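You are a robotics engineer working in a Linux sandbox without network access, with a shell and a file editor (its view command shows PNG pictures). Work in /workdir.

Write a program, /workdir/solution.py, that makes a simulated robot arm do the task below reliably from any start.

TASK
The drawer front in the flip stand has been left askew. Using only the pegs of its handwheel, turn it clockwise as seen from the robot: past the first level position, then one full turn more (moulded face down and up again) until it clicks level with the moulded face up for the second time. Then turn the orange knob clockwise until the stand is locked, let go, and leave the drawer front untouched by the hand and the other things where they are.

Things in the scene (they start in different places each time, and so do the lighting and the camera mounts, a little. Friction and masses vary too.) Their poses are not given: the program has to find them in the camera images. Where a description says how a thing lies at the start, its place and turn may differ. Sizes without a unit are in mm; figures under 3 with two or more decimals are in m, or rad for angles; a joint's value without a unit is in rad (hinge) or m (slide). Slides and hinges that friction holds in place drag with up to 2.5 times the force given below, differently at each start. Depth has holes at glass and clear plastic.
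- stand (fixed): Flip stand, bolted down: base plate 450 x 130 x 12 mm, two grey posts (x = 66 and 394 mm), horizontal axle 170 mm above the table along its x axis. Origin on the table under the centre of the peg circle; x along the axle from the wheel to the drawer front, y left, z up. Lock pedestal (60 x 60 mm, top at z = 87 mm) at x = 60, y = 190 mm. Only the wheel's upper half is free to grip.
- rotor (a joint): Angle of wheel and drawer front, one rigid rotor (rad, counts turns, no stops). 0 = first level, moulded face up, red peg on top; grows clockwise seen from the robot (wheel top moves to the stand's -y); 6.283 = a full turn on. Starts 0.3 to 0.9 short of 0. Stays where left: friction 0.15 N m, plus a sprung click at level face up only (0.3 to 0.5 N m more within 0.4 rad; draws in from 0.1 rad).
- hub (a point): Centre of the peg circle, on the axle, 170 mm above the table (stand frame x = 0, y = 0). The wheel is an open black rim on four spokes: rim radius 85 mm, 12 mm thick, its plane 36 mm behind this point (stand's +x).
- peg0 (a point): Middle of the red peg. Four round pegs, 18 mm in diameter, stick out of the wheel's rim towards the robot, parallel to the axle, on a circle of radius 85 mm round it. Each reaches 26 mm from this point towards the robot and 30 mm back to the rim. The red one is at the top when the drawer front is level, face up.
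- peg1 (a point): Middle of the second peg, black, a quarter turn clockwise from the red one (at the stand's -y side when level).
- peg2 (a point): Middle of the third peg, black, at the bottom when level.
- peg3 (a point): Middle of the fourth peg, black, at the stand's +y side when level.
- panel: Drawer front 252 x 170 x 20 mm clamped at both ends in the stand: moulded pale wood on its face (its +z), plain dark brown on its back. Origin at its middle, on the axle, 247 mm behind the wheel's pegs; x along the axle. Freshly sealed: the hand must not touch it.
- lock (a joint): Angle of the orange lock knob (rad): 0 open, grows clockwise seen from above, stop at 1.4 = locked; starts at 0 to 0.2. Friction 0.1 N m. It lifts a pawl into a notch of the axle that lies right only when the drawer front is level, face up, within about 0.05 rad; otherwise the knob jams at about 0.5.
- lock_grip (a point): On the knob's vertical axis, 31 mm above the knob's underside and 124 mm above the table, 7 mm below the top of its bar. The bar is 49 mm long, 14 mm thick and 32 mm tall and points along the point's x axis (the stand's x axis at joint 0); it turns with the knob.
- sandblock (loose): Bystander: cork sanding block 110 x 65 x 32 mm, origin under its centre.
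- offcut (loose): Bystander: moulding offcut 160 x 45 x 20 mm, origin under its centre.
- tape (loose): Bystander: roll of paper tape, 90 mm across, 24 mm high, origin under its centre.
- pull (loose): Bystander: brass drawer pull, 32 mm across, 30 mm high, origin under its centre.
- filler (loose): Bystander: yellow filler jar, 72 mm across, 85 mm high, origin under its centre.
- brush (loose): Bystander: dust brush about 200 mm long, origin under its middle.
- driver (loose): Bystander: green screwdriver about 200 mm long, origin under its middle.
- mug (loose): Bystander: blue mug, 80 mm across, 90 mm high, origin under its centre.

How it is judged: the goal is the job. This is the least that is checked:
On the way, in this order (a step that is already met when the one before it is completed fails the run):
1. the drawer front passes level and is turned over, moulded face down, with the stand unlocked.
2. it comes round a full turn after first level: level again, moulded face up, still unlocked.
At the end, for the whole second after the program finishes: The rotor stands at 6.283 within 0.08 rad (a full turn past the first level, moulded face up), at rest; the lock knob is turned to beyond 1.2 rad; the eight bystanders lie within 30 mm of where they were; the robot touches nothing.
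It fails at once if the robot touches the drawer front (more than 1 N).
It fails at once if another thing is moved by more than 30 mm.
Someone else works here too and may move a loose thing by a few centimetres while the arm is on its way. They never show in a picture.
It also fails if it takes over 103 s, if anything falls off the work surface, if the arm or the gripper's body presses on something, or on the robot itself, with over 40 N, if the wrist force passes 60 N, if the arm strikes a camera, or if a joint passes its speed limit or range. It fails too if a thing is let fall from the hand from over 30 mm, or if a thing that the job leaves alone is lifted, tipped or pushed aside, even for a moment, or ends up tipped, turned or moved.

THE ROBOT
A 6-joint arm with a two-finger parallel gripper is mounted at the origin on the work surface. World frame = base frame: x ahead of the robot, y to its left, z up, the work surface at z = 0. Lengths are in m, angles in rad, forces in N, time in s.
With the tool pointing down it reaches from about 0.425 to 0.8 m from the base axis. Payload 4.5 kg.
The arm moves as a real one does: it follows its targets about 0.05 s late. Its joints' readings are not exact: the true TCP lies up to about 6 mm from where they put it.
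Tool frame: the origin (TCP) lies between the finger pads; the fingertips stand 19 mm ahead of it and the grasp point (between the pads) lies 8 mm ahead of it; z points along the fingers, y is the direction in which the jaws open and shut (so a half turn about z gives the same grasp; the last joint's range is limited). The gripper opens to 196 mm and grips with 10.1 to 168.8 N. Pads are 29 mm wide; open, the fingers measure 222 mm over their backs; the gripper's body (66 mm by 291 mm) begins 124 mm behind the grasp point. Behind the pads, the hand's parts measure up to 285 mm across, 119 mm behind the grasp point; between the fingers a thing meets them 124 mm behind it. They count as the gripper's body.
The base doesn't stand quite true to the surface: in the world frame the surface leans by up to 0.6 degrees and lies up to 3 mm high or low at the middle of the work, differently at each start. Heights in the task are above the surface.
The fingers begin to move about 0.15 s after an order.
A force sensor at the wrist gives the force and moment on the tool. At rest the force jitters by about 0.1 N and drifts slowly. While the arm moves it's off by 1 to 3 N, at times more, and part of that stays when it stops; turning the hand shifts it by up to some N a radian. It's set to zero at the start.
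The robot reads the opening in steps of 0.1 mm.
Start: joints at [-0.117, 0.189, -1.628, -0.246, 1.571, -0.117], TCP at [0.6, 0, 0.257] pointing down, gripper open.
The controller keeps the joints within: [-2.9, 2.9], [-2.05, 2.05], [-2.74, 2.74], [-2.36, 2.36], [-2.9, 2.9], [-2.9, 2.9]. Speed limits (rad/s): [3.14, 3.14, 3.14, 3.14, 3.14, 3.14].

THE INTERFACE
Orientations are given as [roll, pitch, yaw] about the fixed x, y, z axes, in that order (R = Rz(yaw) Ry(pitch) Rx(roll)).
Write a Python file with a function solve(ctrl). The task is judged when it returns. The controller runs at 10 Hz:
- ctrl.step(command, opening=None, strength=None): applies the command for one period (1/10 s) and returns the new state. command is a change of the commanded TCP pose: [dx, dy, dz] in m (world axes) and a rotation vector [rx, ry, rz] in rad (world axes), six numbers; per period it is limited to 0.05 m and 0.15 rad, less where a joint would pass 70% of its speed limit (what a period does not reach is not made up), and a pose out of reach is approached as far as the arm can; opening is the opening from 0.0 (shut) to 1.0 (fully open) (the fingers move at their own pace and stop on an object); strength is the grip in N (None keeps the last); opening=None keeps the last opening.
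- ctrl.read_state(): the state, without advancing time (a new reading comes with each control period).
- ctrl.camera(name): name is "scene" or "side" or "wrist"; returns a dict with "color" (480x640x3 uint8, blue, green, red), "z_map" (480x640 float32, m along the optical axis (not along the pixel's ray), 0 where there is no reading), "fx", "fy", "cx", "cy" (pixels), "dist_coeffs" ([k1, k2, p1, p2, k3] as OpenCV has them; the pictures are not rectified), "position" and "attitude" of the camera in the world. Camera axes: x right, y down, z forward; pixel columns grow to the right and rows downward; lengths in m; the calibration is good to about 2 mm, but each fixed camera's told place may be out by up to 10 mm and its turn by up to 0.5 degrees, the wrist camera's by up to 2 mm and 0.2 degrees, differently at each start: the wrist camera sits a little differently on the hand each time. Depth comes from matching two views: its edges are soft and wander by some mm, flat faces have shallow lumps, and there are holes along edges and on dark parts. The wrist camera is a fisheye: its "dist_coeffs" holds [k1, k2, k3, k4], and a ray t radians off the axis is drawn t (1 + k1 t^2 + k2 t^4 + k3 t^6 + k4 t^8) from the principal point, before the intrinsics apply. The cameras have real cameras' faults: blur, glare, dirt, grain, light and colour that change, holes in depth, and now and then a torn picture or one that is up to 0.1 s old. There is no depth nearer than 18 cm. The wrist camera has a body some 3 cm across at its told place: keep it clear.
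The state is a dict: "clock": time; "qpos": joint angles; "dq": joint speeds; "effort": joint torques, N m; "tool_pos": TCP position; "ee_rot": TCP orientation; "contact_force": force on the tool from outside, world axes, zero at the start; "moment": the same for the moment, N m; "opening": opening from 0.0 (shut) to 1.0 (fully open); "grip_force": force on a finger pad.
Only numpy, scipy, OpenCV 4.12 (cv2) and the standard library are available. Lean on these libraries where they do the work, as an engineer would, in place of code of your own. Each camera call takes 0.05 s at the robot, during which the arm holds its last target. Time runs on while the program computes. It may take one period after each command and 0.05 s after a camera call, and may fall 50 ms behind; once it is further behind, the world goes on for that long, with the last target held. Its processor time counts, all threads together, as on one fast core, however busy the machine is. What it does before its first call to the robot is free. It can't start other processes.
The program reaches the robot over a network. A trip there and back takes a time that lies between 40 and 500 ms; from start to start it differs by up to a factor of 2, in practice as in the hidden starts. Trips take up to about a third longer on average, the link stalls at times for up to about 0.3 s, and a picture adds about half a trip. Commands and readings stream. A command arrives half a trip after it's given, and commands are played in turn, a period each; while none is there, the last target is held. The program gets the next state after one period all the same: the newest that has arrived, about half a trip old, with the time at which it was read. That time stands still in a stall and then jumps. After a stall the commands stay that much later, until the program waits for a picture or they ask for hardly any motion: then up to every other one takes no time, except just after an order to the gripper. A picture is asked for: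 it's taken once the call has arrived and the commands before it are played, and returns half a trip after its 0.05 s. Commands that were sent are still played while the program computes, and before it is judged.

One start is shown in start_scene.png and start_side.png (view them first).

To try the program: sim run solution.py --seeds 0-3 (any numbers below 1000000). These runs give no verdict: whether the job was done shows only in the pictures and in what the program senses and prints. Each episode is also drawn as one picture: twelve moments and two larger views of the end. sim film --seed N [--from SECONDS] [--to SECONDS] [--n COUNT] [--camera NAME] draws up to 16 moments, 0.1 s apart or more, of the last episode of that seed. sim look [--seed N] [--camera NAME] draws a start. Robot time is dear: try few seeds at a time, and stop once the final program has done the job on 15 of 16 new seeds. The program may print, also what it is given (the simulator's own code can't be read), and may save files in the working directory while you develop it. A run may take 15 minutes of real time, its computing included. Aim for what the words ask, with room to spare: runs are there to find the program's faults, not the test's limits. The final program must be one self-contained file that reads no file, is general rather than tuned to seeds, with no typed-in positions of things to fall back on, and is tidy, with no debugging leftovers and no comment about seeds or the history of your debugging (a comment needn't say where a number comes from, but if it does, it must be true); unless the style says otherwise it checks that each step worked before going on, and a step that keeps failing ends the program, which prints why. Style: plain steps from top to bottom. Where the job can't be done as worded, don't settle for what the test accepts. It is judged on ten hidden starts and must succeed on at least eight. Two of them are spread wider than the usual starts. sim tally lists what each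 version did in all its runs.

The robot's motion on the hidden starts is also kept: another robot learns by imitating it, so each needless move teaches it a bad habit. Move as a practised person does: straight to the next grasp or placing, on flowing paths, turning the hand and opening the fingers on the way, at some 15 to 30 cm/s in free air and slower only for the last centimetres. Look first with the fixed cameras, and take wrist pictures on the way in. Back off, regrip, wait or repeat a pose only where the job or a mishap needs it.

View /workdir/start_scene.png

View /workdir/start_side.png

```bash
cd /workdir; ls -la; sim --help; sim run --help; sim look --help; sim film --help; nproc; python3 -V; python3 -c "import matplotlib"
```

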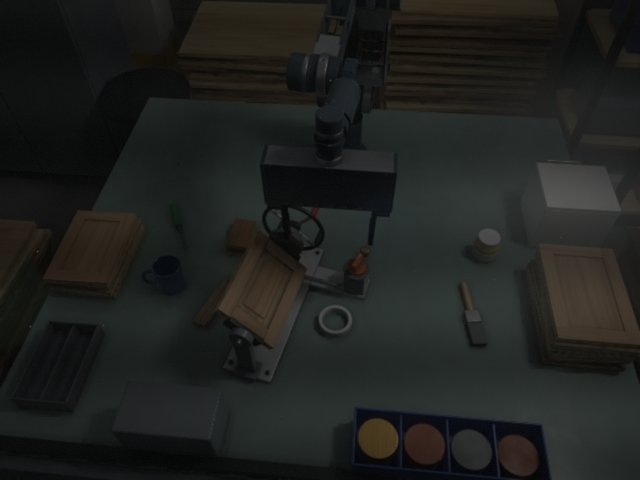

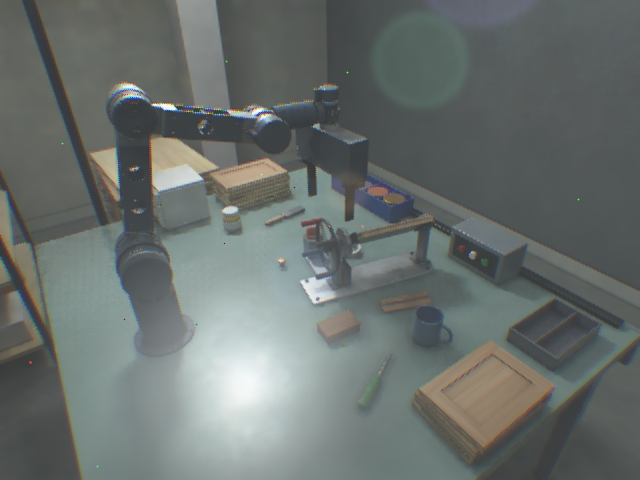

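```text
total 588
drwxr-xr-x  3 agent agent   4096 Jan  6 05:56 .
drwxr-xr-x 23 root  root    4096 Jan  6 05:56 ..
drwxr-xr-x  2 agent agent   4096 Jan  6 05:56 pics
-rw-r--r--  1 agent agent 290996 Jan  1  1970 start_scene.png
-rw-r--r--  1 agent agent 291097 Jan  1  1970 start_side.png
usage: sim [-h] {run,look,film,tally} ...

positional arguments:
  {run,look,film,tally}

options:
  -h, --help            show this help message and exit
usage: sim run [-h] [--seeds SEEDS] [--film] program

positional arguments:
  program

options:
  -h, --help     show this help message and exit
  --seeds SEEDS
  --film
usage: sim look [-h] [--seed SEED] [--camera CAMERA]

options:
  -h, --help       show this help message and exit
  --seed SEED
  --camera CAMERA
usage: sim film [-h] [--seed SEED] [--from START] [--to STOP] [--n N]
                [--camera CAMERA]

options:
  -h, --help       show this help message and exit
  --seed SEED
  --from START
  --to STOP
  --n N
  --camera CAMERA
4
Python 3.13.15
Traceback (most recent call last):
  File "<string>", line 1, in <module>
    import matplotlib
ModuleNotFoundError: No module named 'matplotlib'
```

```bash
cd /workdir; mkdir -p data; cat > cap.py <<'E'
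import numpy as np, pickle, time
def solve(ctrl):
    s=ctrl.read_state(); print(s)
    d={'state':s}
    for n in ['scene','side','wrist']:
        d[n]=ctrl.camera(n); print(n,{k:v for k,v in d[n].items() if k not in('color','z_map')}, ctrl.read_state()['clock'])
    pickle.dump(d,open('data/cap_%d.pkl'%(time.time()*1000),'wb'))
E
sim run cap.py --seeds 0-1; ls data pics; sim look --seed 2; sim look --seed 3 --camera wrist; sim tally
```

```text
seed 0: ran (1.88 s)
  peaks (forces smoothed over 0.04 s; joint_speed as a share of its limit): {'wrist_N': 0.04, 'joint_speed': 0.0}
  printed:
    {'clock': 0.0, 'qpos': array([-0.11700254,  0.18887831, -1.62799707, -0.2456152 ,  1.57080071,
           -0.11701221]), 'dq': array([ 0.00134059, -0.00141443, -0.00233205, -0.00124837, -0.00182627,
            0.00015106]), 'effort': array([-2.10958166e-01, -4.29383205e+01,  3.13266861e+01, -8.19557912e+00,
           -7.50910254e-03,  1.99404859e-03]), 'tool_pos': array([5.99880570e-01, 3.40206205e-05, 2.57357331e-01]), 'ee_rot': array([-3.14153415e+00,  4.60168580e-04,  9.68581399e-06]), 'contact_force': array([0., 0., 0.]), 'moment': array([-7.77130044e-05, -1.09344680e-03,  6.61437341e-04]), 'grip_force': 0.0, 'opening': 0.9999999999999999}
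    scene {'fx': 537.64, 'fy': 537.64, 'cx': 319.5, 'cy': 239.5, 'dist_coeffs': array([0., 0., 0., 0., 0.]), 'position': array([1.44958195, 0.07556236, 1.30528706]), 'attitude': array([-2.46734754, -0.01450264,  1.69267331])} 0.1417
    side {'fx': 429.12, 'fy': 429.12, 'cx': 319.39, 'cy': 237.935, 'dist_coeffs': array([0., 0., 0., 0., 0.]), 'position': array([-0.10044079, -1.04986448,  0.8644098 ]), 'attitude': array([-2.09903415e+00, -1.24295475e-03, -5.75941068e-01])} 0.3583
    wrist {'fx': 247.50400000000002, 'fy': 247.604, 'cx': 319.03200000000004, 'cy': 242.93200000000002, 'dist_coeffs': array([-0.02034, -0.0004 , -0.00025, -0.00034]), 'position': array([ 0.66510308, -0.00342383,  0.48422398]), 'attitude': array([ 2.95965521e+00, -6.94115684e-04, -1.57135467e+00])} 0.55
seed 1: ran (2.08 s)
  peaks (forces smoothed over 0.04 s; joint_speed as a share of its limit): {'wrist_N': 0.04, 'joint_speed': 0.0}
  printed:
    {'clock': 0.0, 'qpos': array([-0.1169991 ,  0.18928402, -1.62802592, -0.24562287,  1.57079935,
           -0.11699701]), 'dq': array([-0.00054489,  0.00037137, -0.00196497,  0.00048087,  0.00259406,
            0.00208602]), 'effort': array([ 3.88843095e-03, -3.71934362e+01,  3.14233308e+01, -8.21610041e+00,
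            2.18393272e-02,  4.74894046e-03]), 'tool_pos': array([5.99869178e-01, 3.70124253e-05, 2.57102187e-01]), 'ee_rot': array([-3.14148568e+00,  8.84289181e-04, -2.04172392e-06]), 'contact_force': array([0., 0., 0.]), 'moment': array([0.01267367, 0.00844863, 0.00477558]), 'grip_force': 0.0, 'opening': 0.9999999999999999}
    scene {'fx': 537.64, 'fy': 537.64, 'cx': 319.5, 'cy': 239.5, 'dist_coeffs': array([0., 0., 0., 0., 0.]), 'position': array([1.46427265, 0.06326824, 1.25227548]), 'attitude': array([-2.4497266 , -0.00871961,  1.66323323])} 0.1833
    side {'fx': 429.12, 'fy': 429.12, 'cx': 319.39, 'cy': 237.935, 'dist_coeffs': array([0., 0., 0., 0., 0.]), 'position': array([-0.09358017, -1.03063963,  0.88799319]), 'attitude': array([-2.12103005,  0.03076978, -0.59637639])} 0.4333
    wrist {'fx': 247.50400000000002, 'fy': 247.604, 'cx': 319.03200000000004, 'cy': 242.93200000000002, 'dist_coeffs': array([-0.02034, -0.0004 , -0.00025, -0.00034]), 'position': array([ 0.66520564, -0.00343885,  0.48389438]), 'attitude': array([ 2.95916497e+00, -6.40095429e-04, -1.57135686e+00])} 0.7167
2 run
data:
cap_1799215027607.pkl
cap_1799215027730.pkl

pics:
picture: /workdir/pics/look_1.png
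picture: /workdir/pics/look_2.png
version 1, cap.py: 2 runs, on seeds 0-1; peak wrist force 0 N, highest fall 0 mm, largest shift of a thing to be left alone 0 mm
The program as it stands hasn't run.
```

```bash
cd /workdir; cat > v.py <<'E'
import pickle,glob,cv2,numpy as np,sys
for i,f in enumerate(sorted(glob.glob('data/cap_*.pkl'))):
    d=pickle.load(open(f,'rb'))
    rows=[]
    for n in ['scene','side','wrist']:
        c=d[n]['color']; z=d[n]['z_map']
        lo,hi=np.percentile(z[z>0],[2,80])
        zz=cv2.applyColorMap(np.clip((z-lo)/(hi-lo)*255,0,255).astype(np.uint8),cv2.COLORMAP_TURBO); zz[z==0]=0
        rows.append(np.hstack([c,zz]))
    cv2.imwrite('pics/cap%d.png'%i,np.vstack(rows))
E
python3 v.py
```

View /workdir/pics/cap0.png

View /workdir/pics/cap1.png

View /workdir/pics/look_1.png

View /workdir/pics/look_2.png

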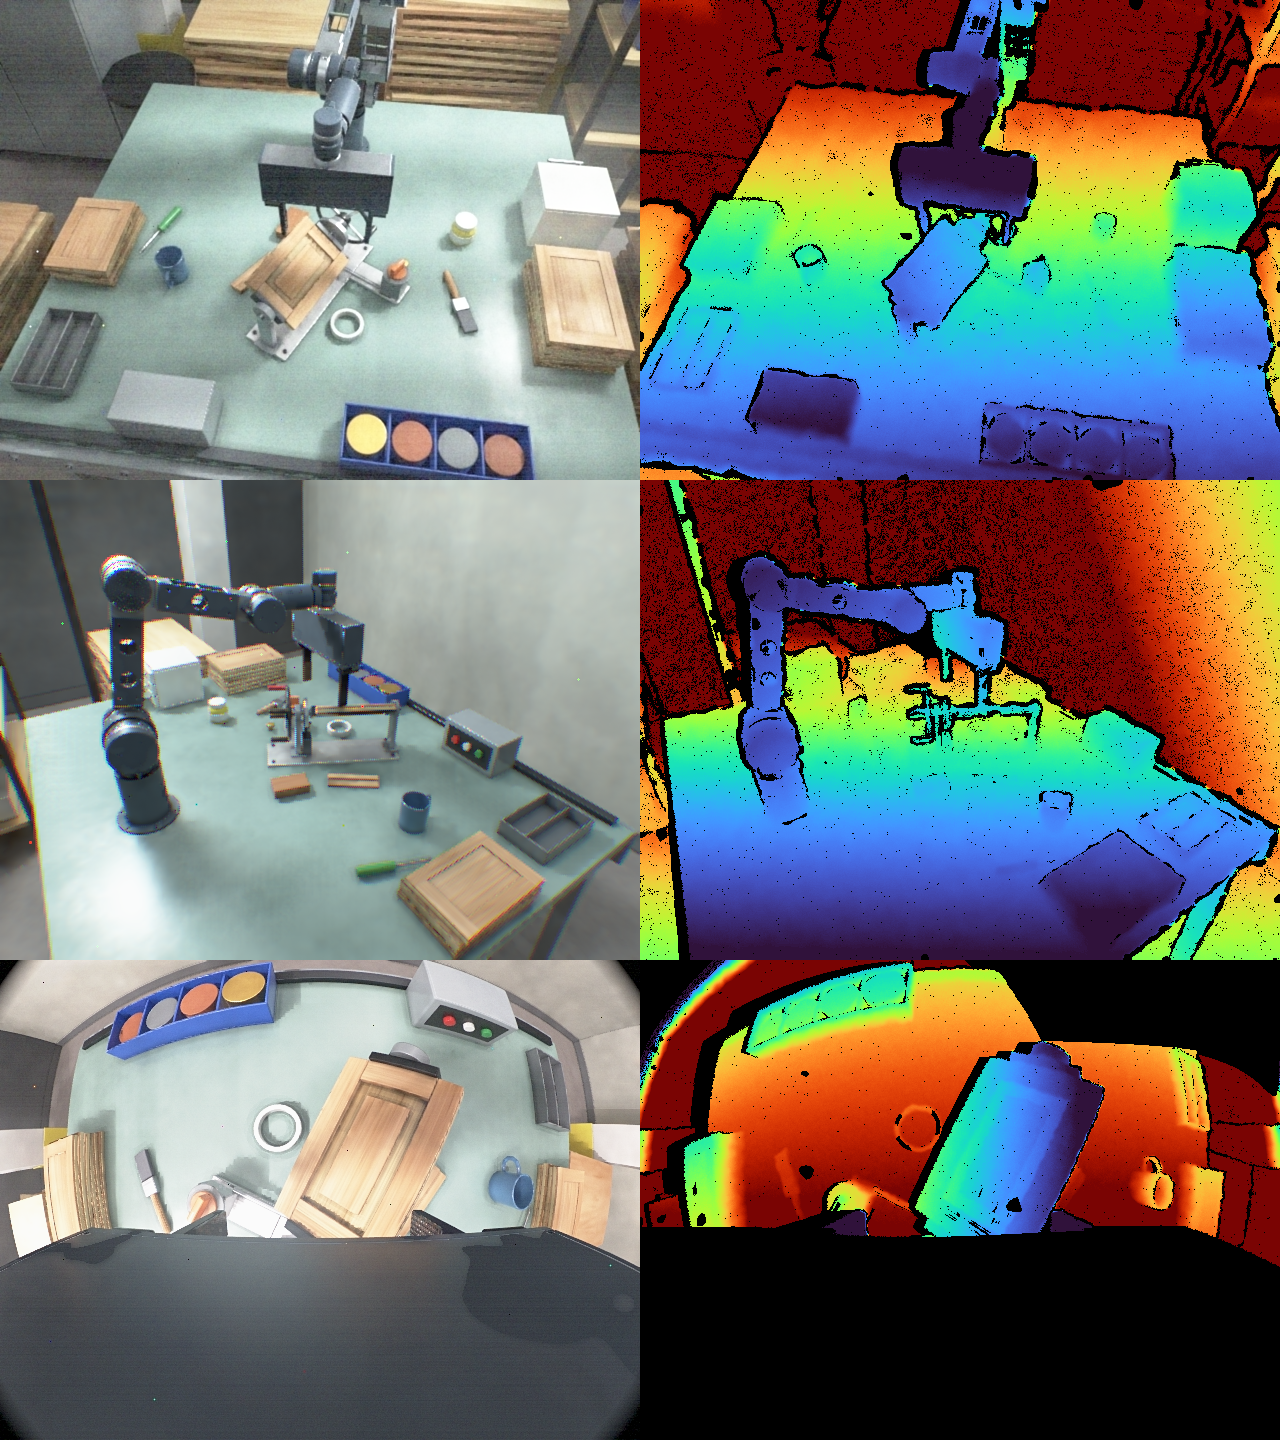

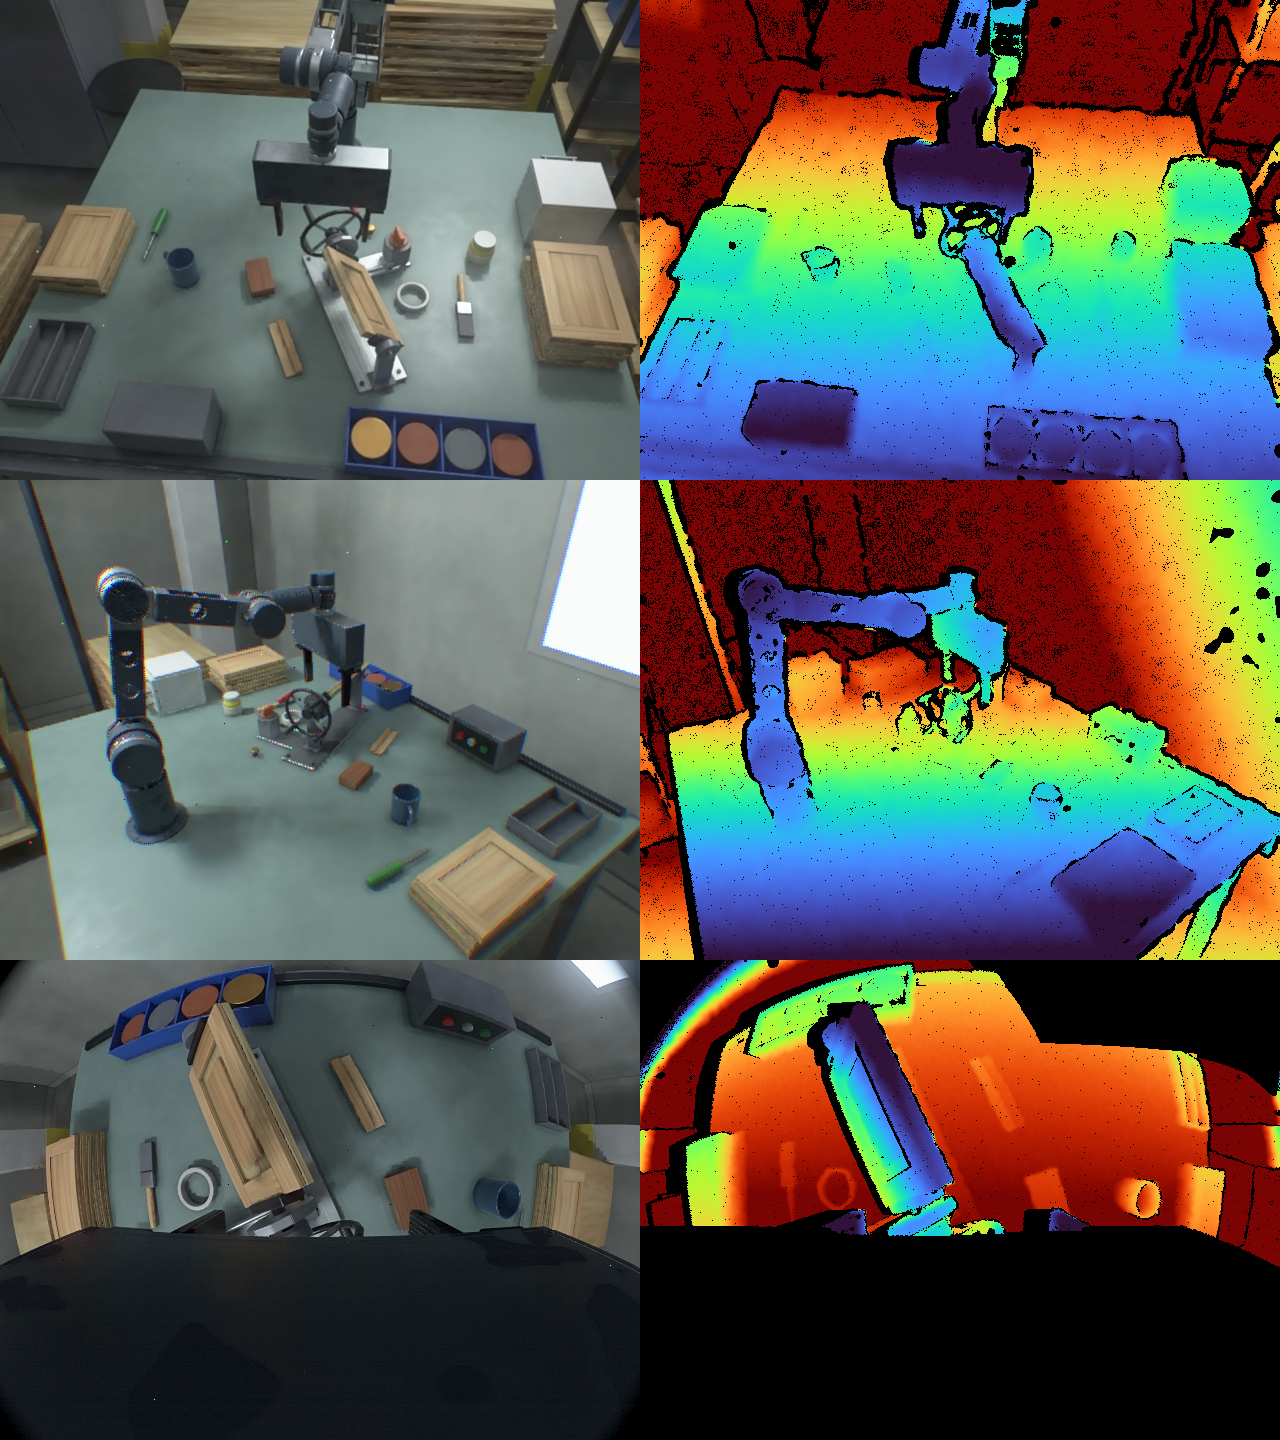

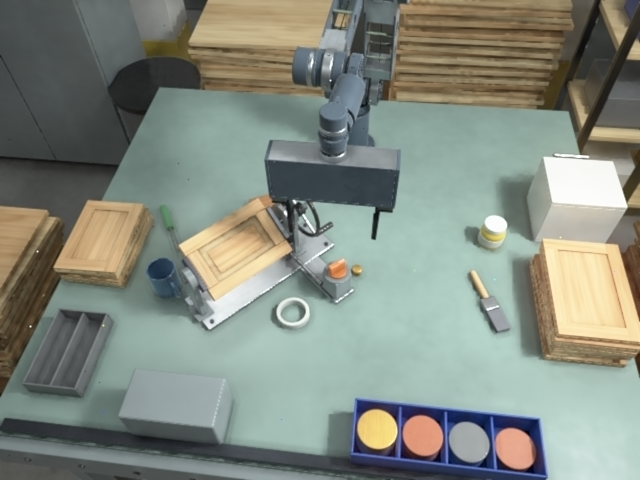

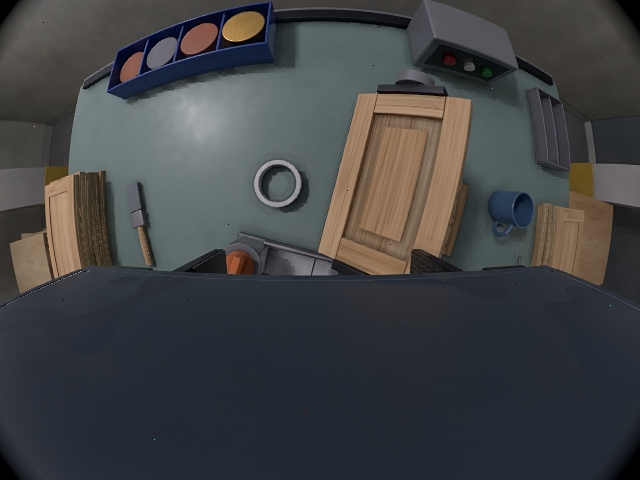

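```bash
cd /workdir; cat > lib.py <<'E'
import pickle,glob,cv2,numpy as np
from scipy.spatial.transform import Rotation as Ro
def K(c): return np.array([[c['fx'],0,c['cx']],[0,c['fy'],c['cy']],[0,0,1.]])
def rays(c):
    u,v=np.meshgrid(np.arange(640.),np.arange(480.))
    x=(u-c['cx'])/c['fx']; y=(v-c['cy'])/c['fy']
    if len(c['dist_coeffs'])==4:
        k=c['dist_coeffs']; t=np.linspace(0,1.5,500); td=t*(1+k[0]*t**2+k[1]*t**4+k[2]*t**6+k[3]*t**8)
        r=np.hypot(x,y)+1e-9; s=np.tan(np.interp(r,td,t))/r; x=x*s;y=y*s
    return np.dstack([x,y,np.ones_like(x)])
def cloud(c):
    R=Ro.from_euler('xyz',c['attitude']).as_matrix()
    P=(rays(c)*c['z_map'][...,None])@R.T+c['position']
    return P,c['z_map']>0
def ortho(P,C,a,b,d,lim,s=1500,rad=1):
    W=int((lim[1]-lim[0])*s);H=int((lim[3]-lim[2])*s)
    im=np.zeros((H,W,3),np.uint8)
    u=((P[:,a]-lim[0])*s).astype(int);v=((lim[3]-P[:,b])*s).astype(int)
    ok=(u>=rad)&(u<W-rad)&(v>=rad)&(v<H-rad);u,v,C,dd=u[ok],v[ok],C[ok],d[ok]
    o=np.argsort(dd);u,v,C=u[o],v[o],C[o]
    for i in range(-rad,rad+1):
        for j in range(-rad,rad+1): im[v+i,u+j]=C
    im[v,u]=C
    return im
def hcol(z,lo,hi): return cv2.applyColorMap(np.clip((z-lo)/(hi-lo)*255,0,255).astype(np.uint8)[:,None],cv2.COLORMAP_TURBO)[:,0]
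E
cat > v2.py <<'E'
from lib import *
rows=[]
for i,f in enumerate(sorted(glob.glob('data/cap_*.pkl'))):
    d=pickle.load(open(f,'rb')); r=[]
    for n in ['scene','side','wrist']:
        P,ok=cloud(d[n]); ok&=(P[...,2]<.29)&(P[...,2]>-.03); P=P[ok]
        r.append(ortho(P,hcol(P[:,2],-.01,.27),0,1,P[:,2],(.4,1.1,-.4,.35),800))
    rows.append(np.hstack(r))
cv2.imwrite('pics/o.png',np.vstack(rows))
E
python3 v2.py
```

View /workdir/pics/o.png

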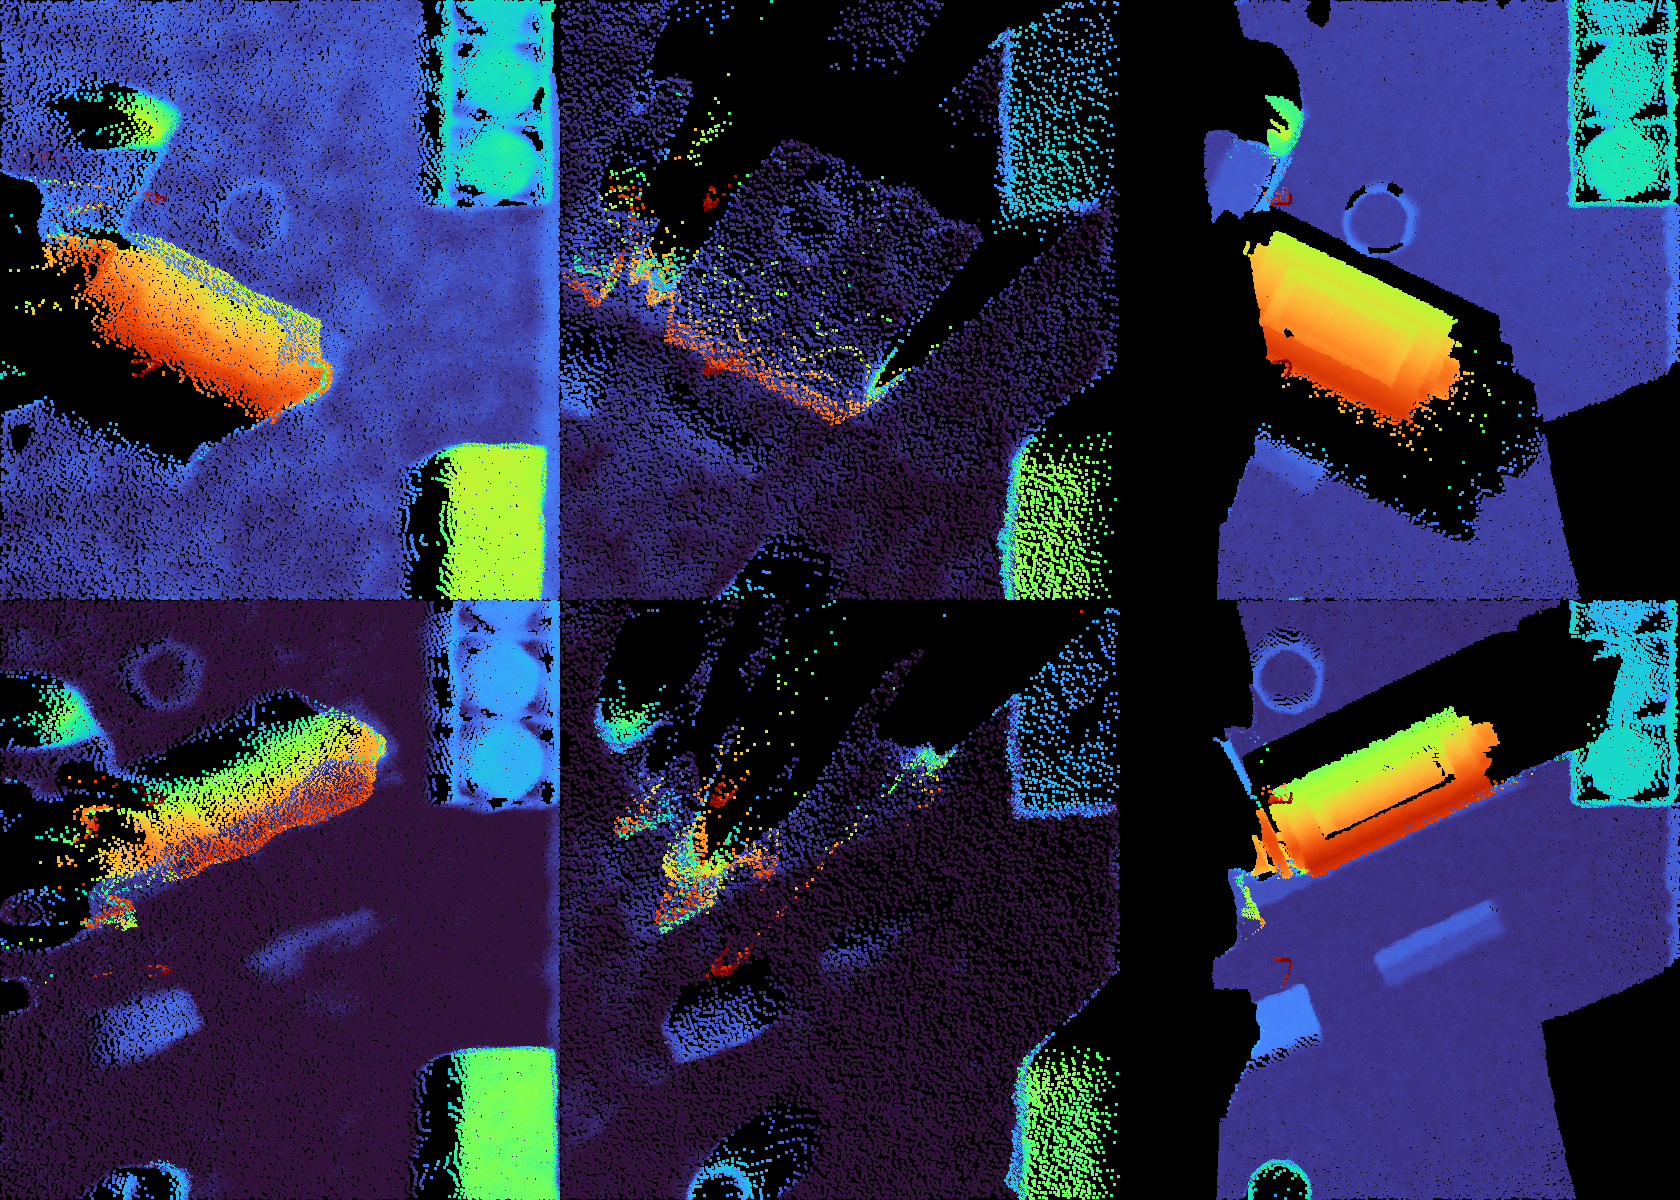

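```bash
cd /workdir; cat > ex.py <<'E'
import numpy as np, pickle, time
from scipy.spatial.transform import Rotation as Ro
def solve(ctrl):
    s=ctrl.read_state(); log=[]; pics=[]
    cur=[s['tool_pos'].copy(),Ro.from_euler('xyz',s['ee_rot'])]
    def go(p,R,op=None,pic=True):
        p=np.array(p); p0,R0=cur; rv=(R*R0.inv()).as_rotvec()
        n=int(max(np.linalg.norm(p-p0)/.018,np.linalg.norm(rv)/.06,4))
        u=np.linspace(0,1,n+1); u=u*u*(3-2*u)
        for d in np.diff(u):
            st=ctrl.step(np.r_[(p-p0)*d,rv*d],op); log.append(st)
        cur[:]=[p,R]
        if pic:
            for i in range(2): log.append(ctrl.step(np.zeros(6)))
            c=ctrl.camera('wrist'); c['state']=ctrl.read_state(); pics.append(c)
            print(np.round(p,3),np.round(c['state']['tool_pos'],4),np.round(c['state']['qpos'],2),c['state']['clock'],np.round(c['state']['contact_force'],1))
    D=lambda yaw,tilt=0,pitch=0: Ro.from_euler('z',yaw)*Ro.from_euler('x',tilt)*Ro.from_euler('y',pitch)*Ro.from_euler('x',np.pi)
    go([.6,0,.33],D(0),pic=False)
    go([.42,.1,.33],D(-.45),.3)
    go([.40,.14,.32],D(-.45,-.4))
    go([.38,.02,.34],D(-.45,.7))
    go([.53,.22,.30],D(-.45,0))
    go([.45,.26,.22],D(-.45,0))
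    go([.45,.26,.33],D(-1.4,0,.3))
    go([.62,-.05,.36],D(0.5,-.3,.5))
    pickle.dump((log,pics),open('data/ex.pkl','wb'))
E
sim run ex.py --seeds 0; python3 -c "
from lib import *
log,pics=pickle.load(open('data/ex.pkl','rb'))
ims=[p['color'] for p in pics[:6]]
cv2.imwrite('pics/o.png',np.vstack([np.hstack([cv2.resize(i[:300],None,fx=1.5,fy=1.5,interpolation=cv2.INTER_CUBIC) for i in ims[k:k+2]]) for k in (0,2,4)]))
"
```

View /workdir/pics/o.png

```text
seed 0: ran (14.71 s)
  peaks (forces smoothed over 0.04 s; joint_speed as a share of its limit): {'wrist_N': 5.02, 'joint_speed': 0.4}
  printed:
    [0.42 0.1  0.33] [0.4202 0.1    0.3306] [ 0.07 -0.3  -1.85  0.02  1.57  0.52] 1.8667 [ 2.5 -0.7 -0.3]
    [0.4  0.14 0.32] [0.3998 0.1401 0.3195] [ 0.36 -0.04 -1.54  0.37  1.3   0.85] 2.8583 [ 1.7 -1.5 -2.3]
    [0.38 0.02 0.34] [0.3801 0.0198 0.3402] [-0.69 -0.57 -2.04  0.3   2.25 -0.31] 5.05 [ 1.5 -1.6  3.2]
    [0.53 0.22 0.3 ] [0.5301 0.2202 0.2998] [ 0.27  0.1  -1.59 -0.12  1.57  0.72] 6.8417 [ 1.8 -0.6 -0.2]
    [0.45 0.26 0.22] [0.4499 0.2598 0.2199] [ 0.39  0.01 -1.96 -0.4   1.57  0.84] 7.825 [ 2.3 -0.6 -0.3]
    [0.45 0.26 0.33] [0.4502 0.26   0.3303] [ 0.21 -0.11 -1.76 -0.09  1.87  1.62] 9.8583 [ 3.9 -5.2 -0.6]
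    [ 0.62 -0.05  0.36] [ 0.6201 -0.05    0.3601] [ 0.02  0.6  -0.6   0.73  1.1  -0.32] 13.3667 [-3.  -0.5 -1.9]
seed 0 drawn, picture: /workdir/pics/film_3_0.png
1 run
```

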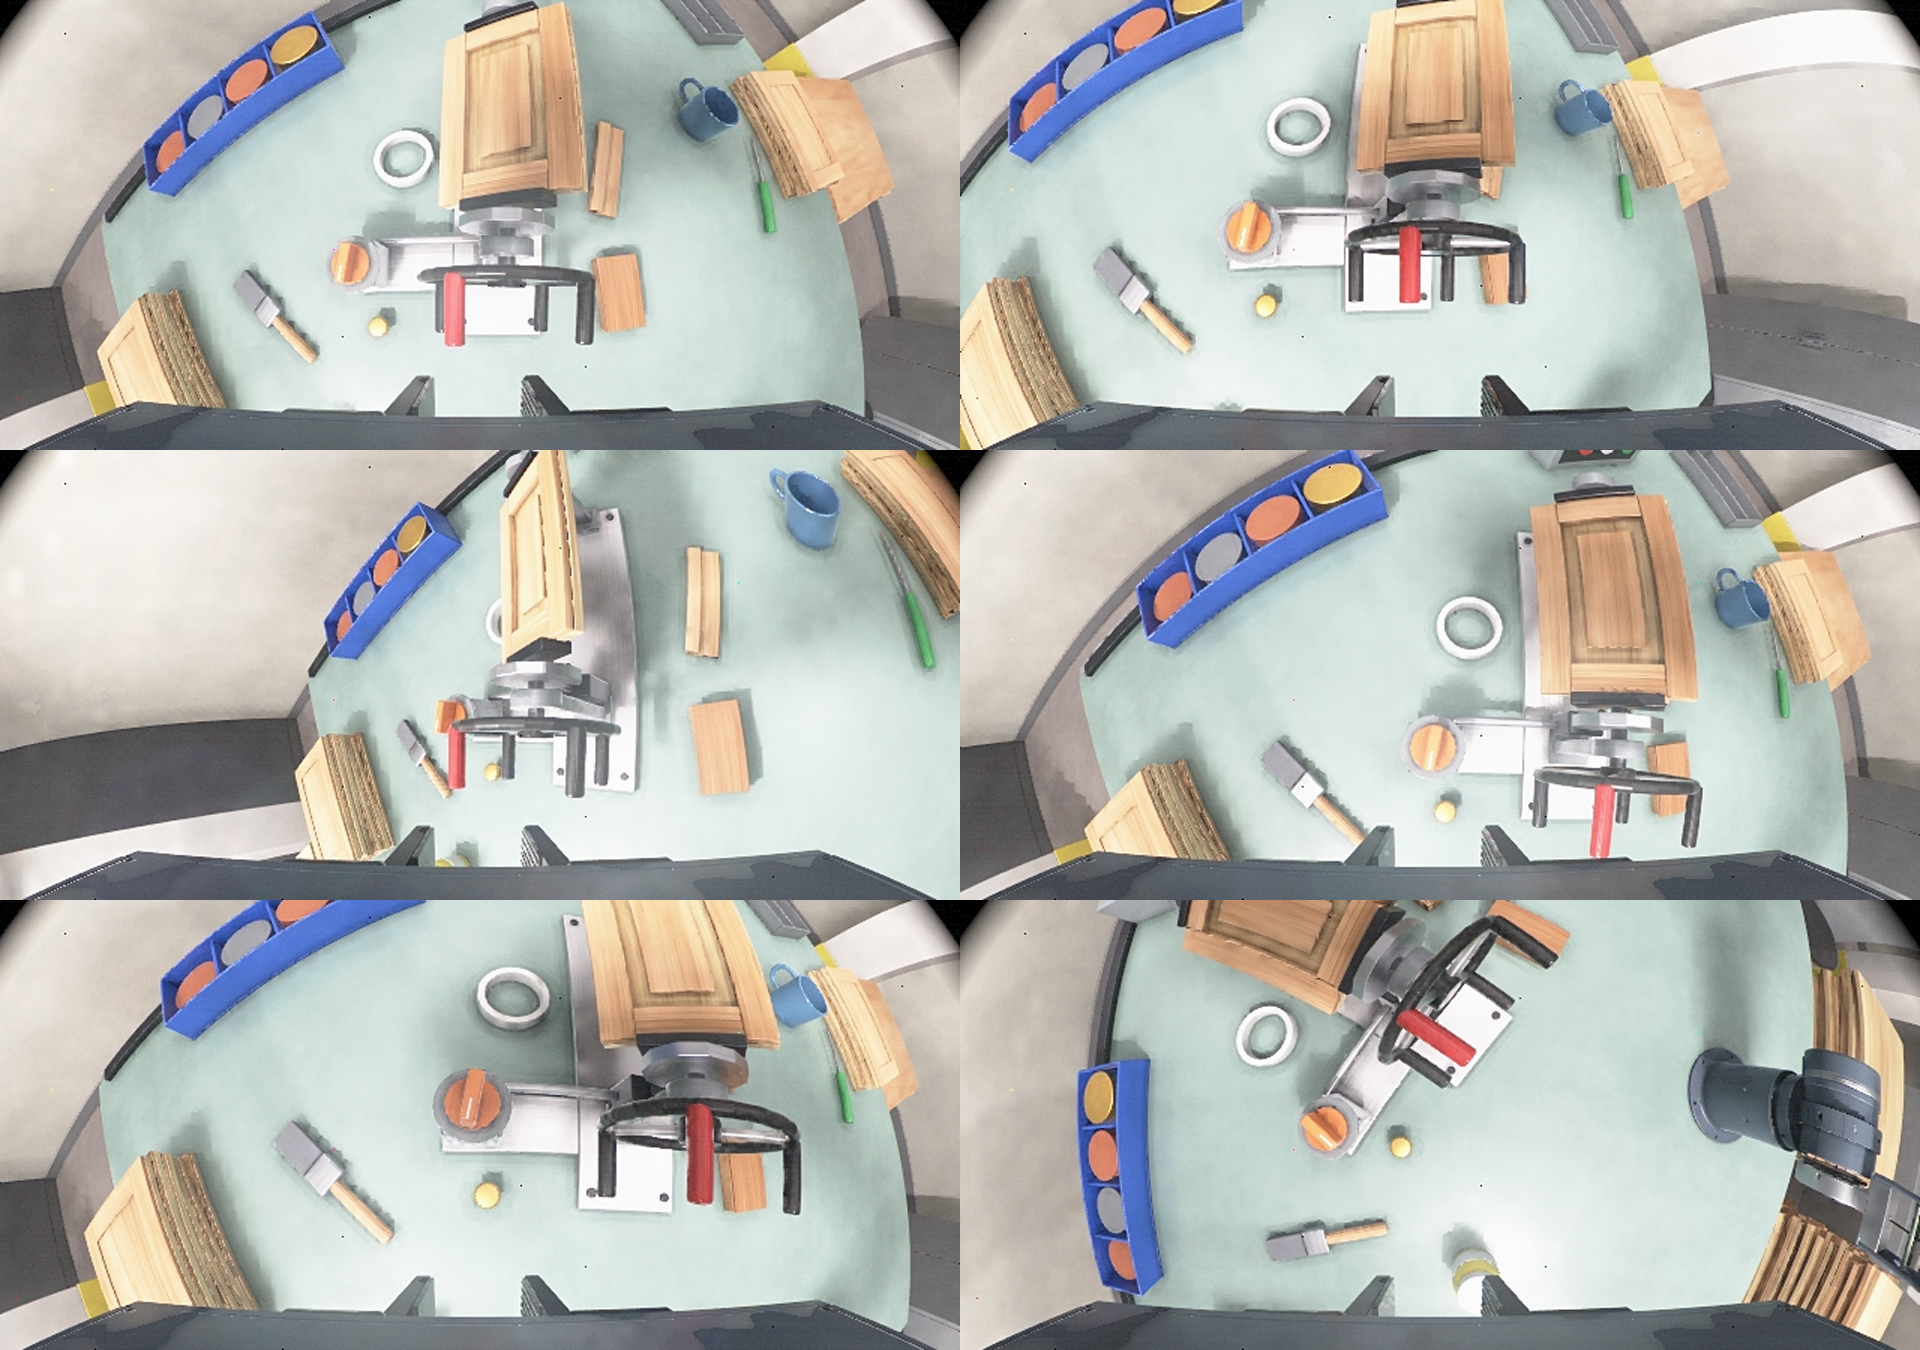

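```bash
cd /workdir; cat > kin.py <<'E'
from lib import *
from scipy.optimize import least_squares
log,pics=pickle.load(open('data/ex.pkl','rb'))
Q=np.array([s['qpos'] for s in log]);P=np.array([s['tool_pos'] for s in log]);R=Ro.from_euler('xyz',[s['ee_rot'] for s in log])
def fk(Q,p):
    h,a,b,off,c,d,e=p
    rz=Ro.from_euler('z',Q[:,0]); r2=rz*Ro.from_euler('y',Q[:,1]); r3=r2*Ro.from_euler('y',-Q[:,2]); r4=r3*Ro.from_euler('y',Q[:,3])
    r5=r4*Ro.from_euler('z',Q[:,4]-np.pi/2); 
    r6=r5*Ro.from_euler('x',Q[:,5])*Ro.from_euler('y',np.pi/2)*Ro.from_euler('z',np.pi)
    return r2.apply([0,0,a])+r3.apply([0,0,b])+rz.apply([0,off,h])+r4.apply([e,0,c])+r5.apply([d,0,0]),r6
import itertools
f=lambda p:(fk(Q,p)[0]-P).ravel()
r=least_squares(f,[.3,.4,.4,.07,.1,.3,0]);print(r.x,np.abs(r.fun).max())
print(np.abs((fk(Q,r.x)[1]*R.inv()).as_rotvec()).max(0))
for c in pics:
    s=c['state'];Rt=Ro.from_euler('xyz',s['ee_rot']);print(Rt.inv().apply(c['position']-s['tool_pos']),(Rt.inv()*Ro.from_euler('xyz',c['attitude'])).as_euler('xyz'))
E
python3 kin.py
cat > v3.py <<'E'
from lib import *
log,pics=pickle.load(open('data/ex.pkl','rb'))
rows=[]
for c in pics[:6]:
    P,ok=cloud(c); ok&=(c['z_map']>.18); C=c['color'][ok]; P=P[ok]
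    P=Ro.from_euler('z',.45).apply(P-[.5,.1,0]); m=(P[:,2]<.28)&(P[:,1]<.25)&(P[:,1]>-.15);P=P[m];C=C[m]
    m=P[:,0]<.08
    rows.append(np.vstack([ortho(P,C,0,1,P[:,2],(-.1,.22,-.15,.25),1000),ortho(P[m],C[m],1,2,-P[m,0],(-.12,.2,-.02,.29),1000),ortho(P,C,0,2,P[:,1],(-.1,.22,-.02,.29),1000)]))
cv2.imwrite('pics/o.png',np.hstack(rows))
E
python3 v3.py
```

View /workdir/pics/o.png

```text
[2.64410000e-01 3.73940000e-01 3.10580000e-01 7.00600000e-02
 2.24480000e-01 2.98580000e-01 1.41603948e-18] 3.885780586188048e-16
[9.36750677e-16 8.88178420e-16 4.44045588e-16]
[ 0.06513016  0.00344326 -0.2268444 ] [-1.81556193e-01  7.31959455e-04  1.57130500e+00]
[ 0.06510963  0.00341938 -0.22681552] [-1.81586876e-01  7.82878202e-04  1.57116602e+00]
[ 0.06504333  0.00335122 -0.22694126] [-1.81161854e-01  9.80352267e-04  1.57107533e+00]
[ 0.06513279  0.00342462 -0.22689402] [-1.81515668e-01  4.77747608e-04  1.57126220e+00]
[ 0.06514419  0.00343288 -0.22679758] [-1.81615634e-01  7.94505788e-04  1.57125444e+00]
[ 0.06513654  0.00344791 -0.2268444 ] [-1.81565121e-01  7.35881879e-04  1.57136203e+00]
[ 0.06517331  0.00342188 -0.22680006] [-1.81642991e-01  5.80783060e-04  1.57128435e+00]
```

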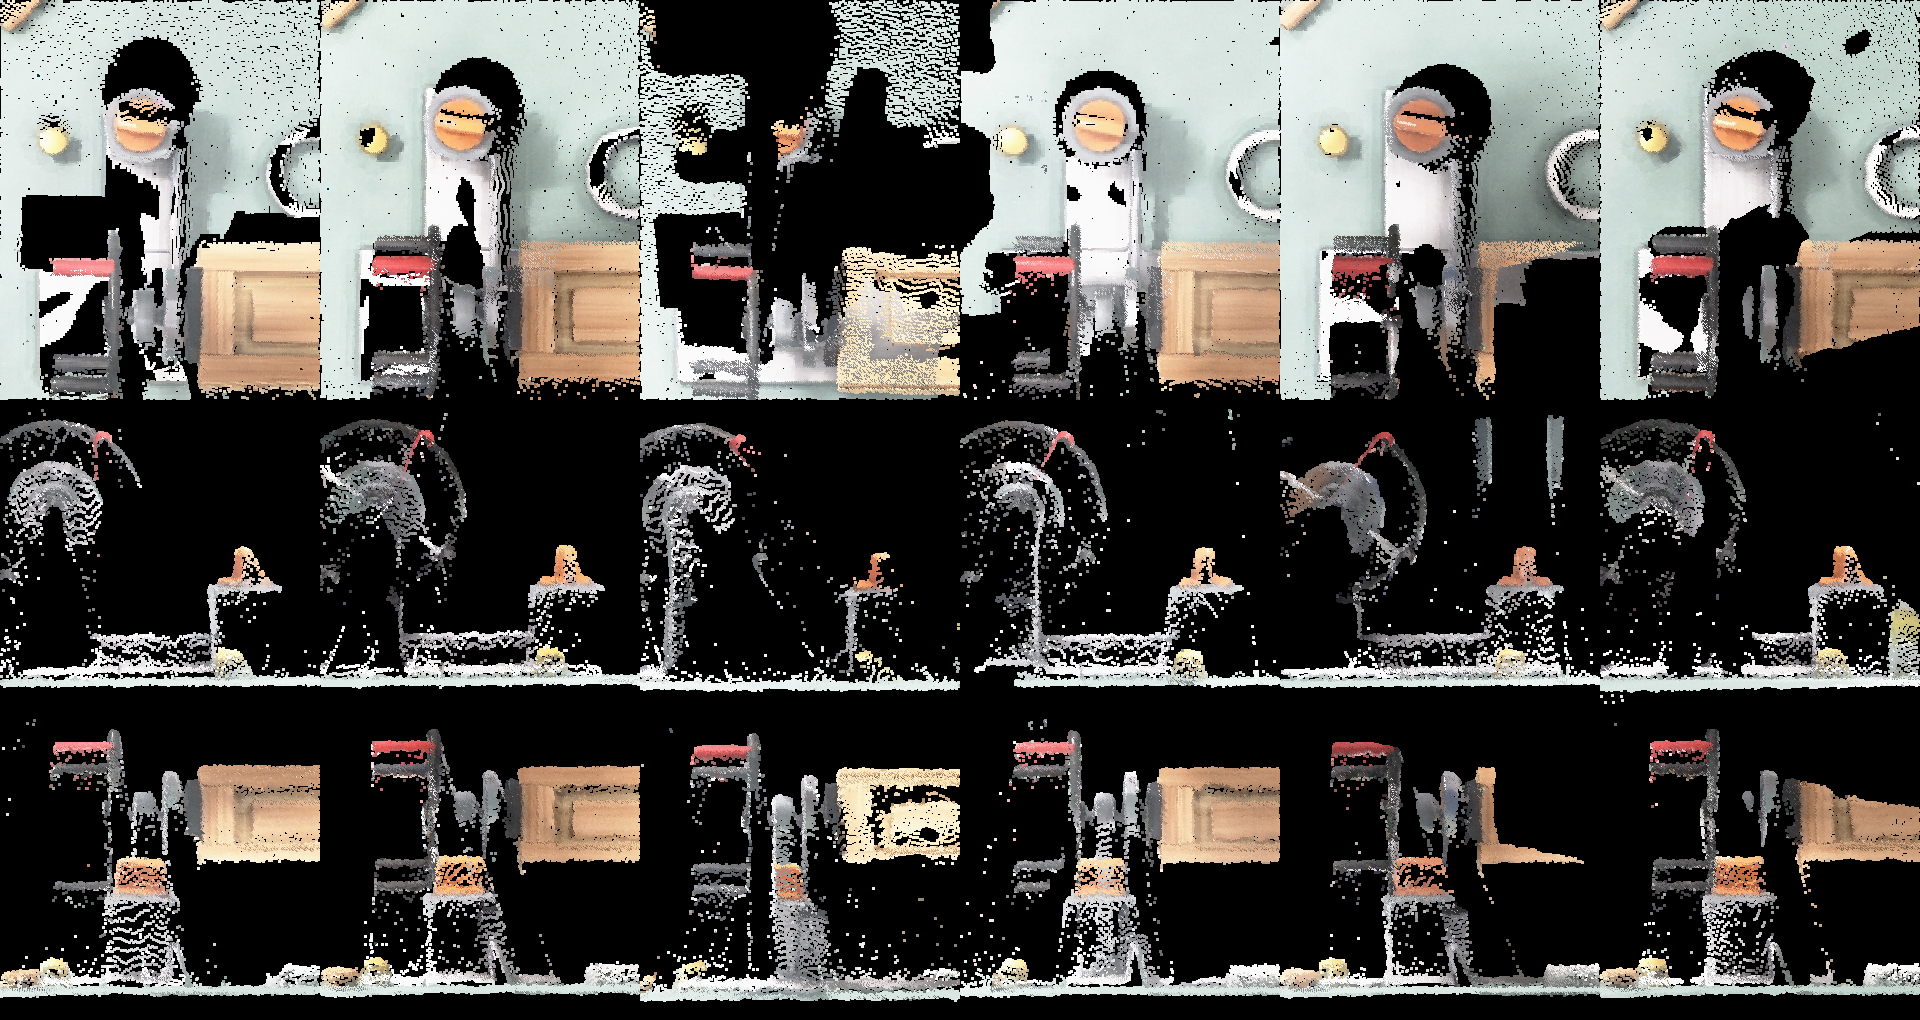

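```bash
cd /workdir; for s in $(seq 2 25); do f=$(sim look --seed $s | sed 's/picture: //'); mv $f data/look_$s.png; done; python3 -c "
import cv2,numpy as np
ims=[]
for s in range(2,26):
    i=cv2.imread('data/look_%d.png'%s)[140:400,150:470].astype(float); i=np.clip(i*130/i.mean(),0,255).astype(np.uint8); cv2.putText(i,str(s),(5,20),0,.7,(0,0,255),2); ims.append(i)
cv2.imwrite('pics/o.png',np.vstack([np.hstack(ims[k:k+6]) for k in range(0,24,6)]))
"
```

View /workdir/pics/o.png

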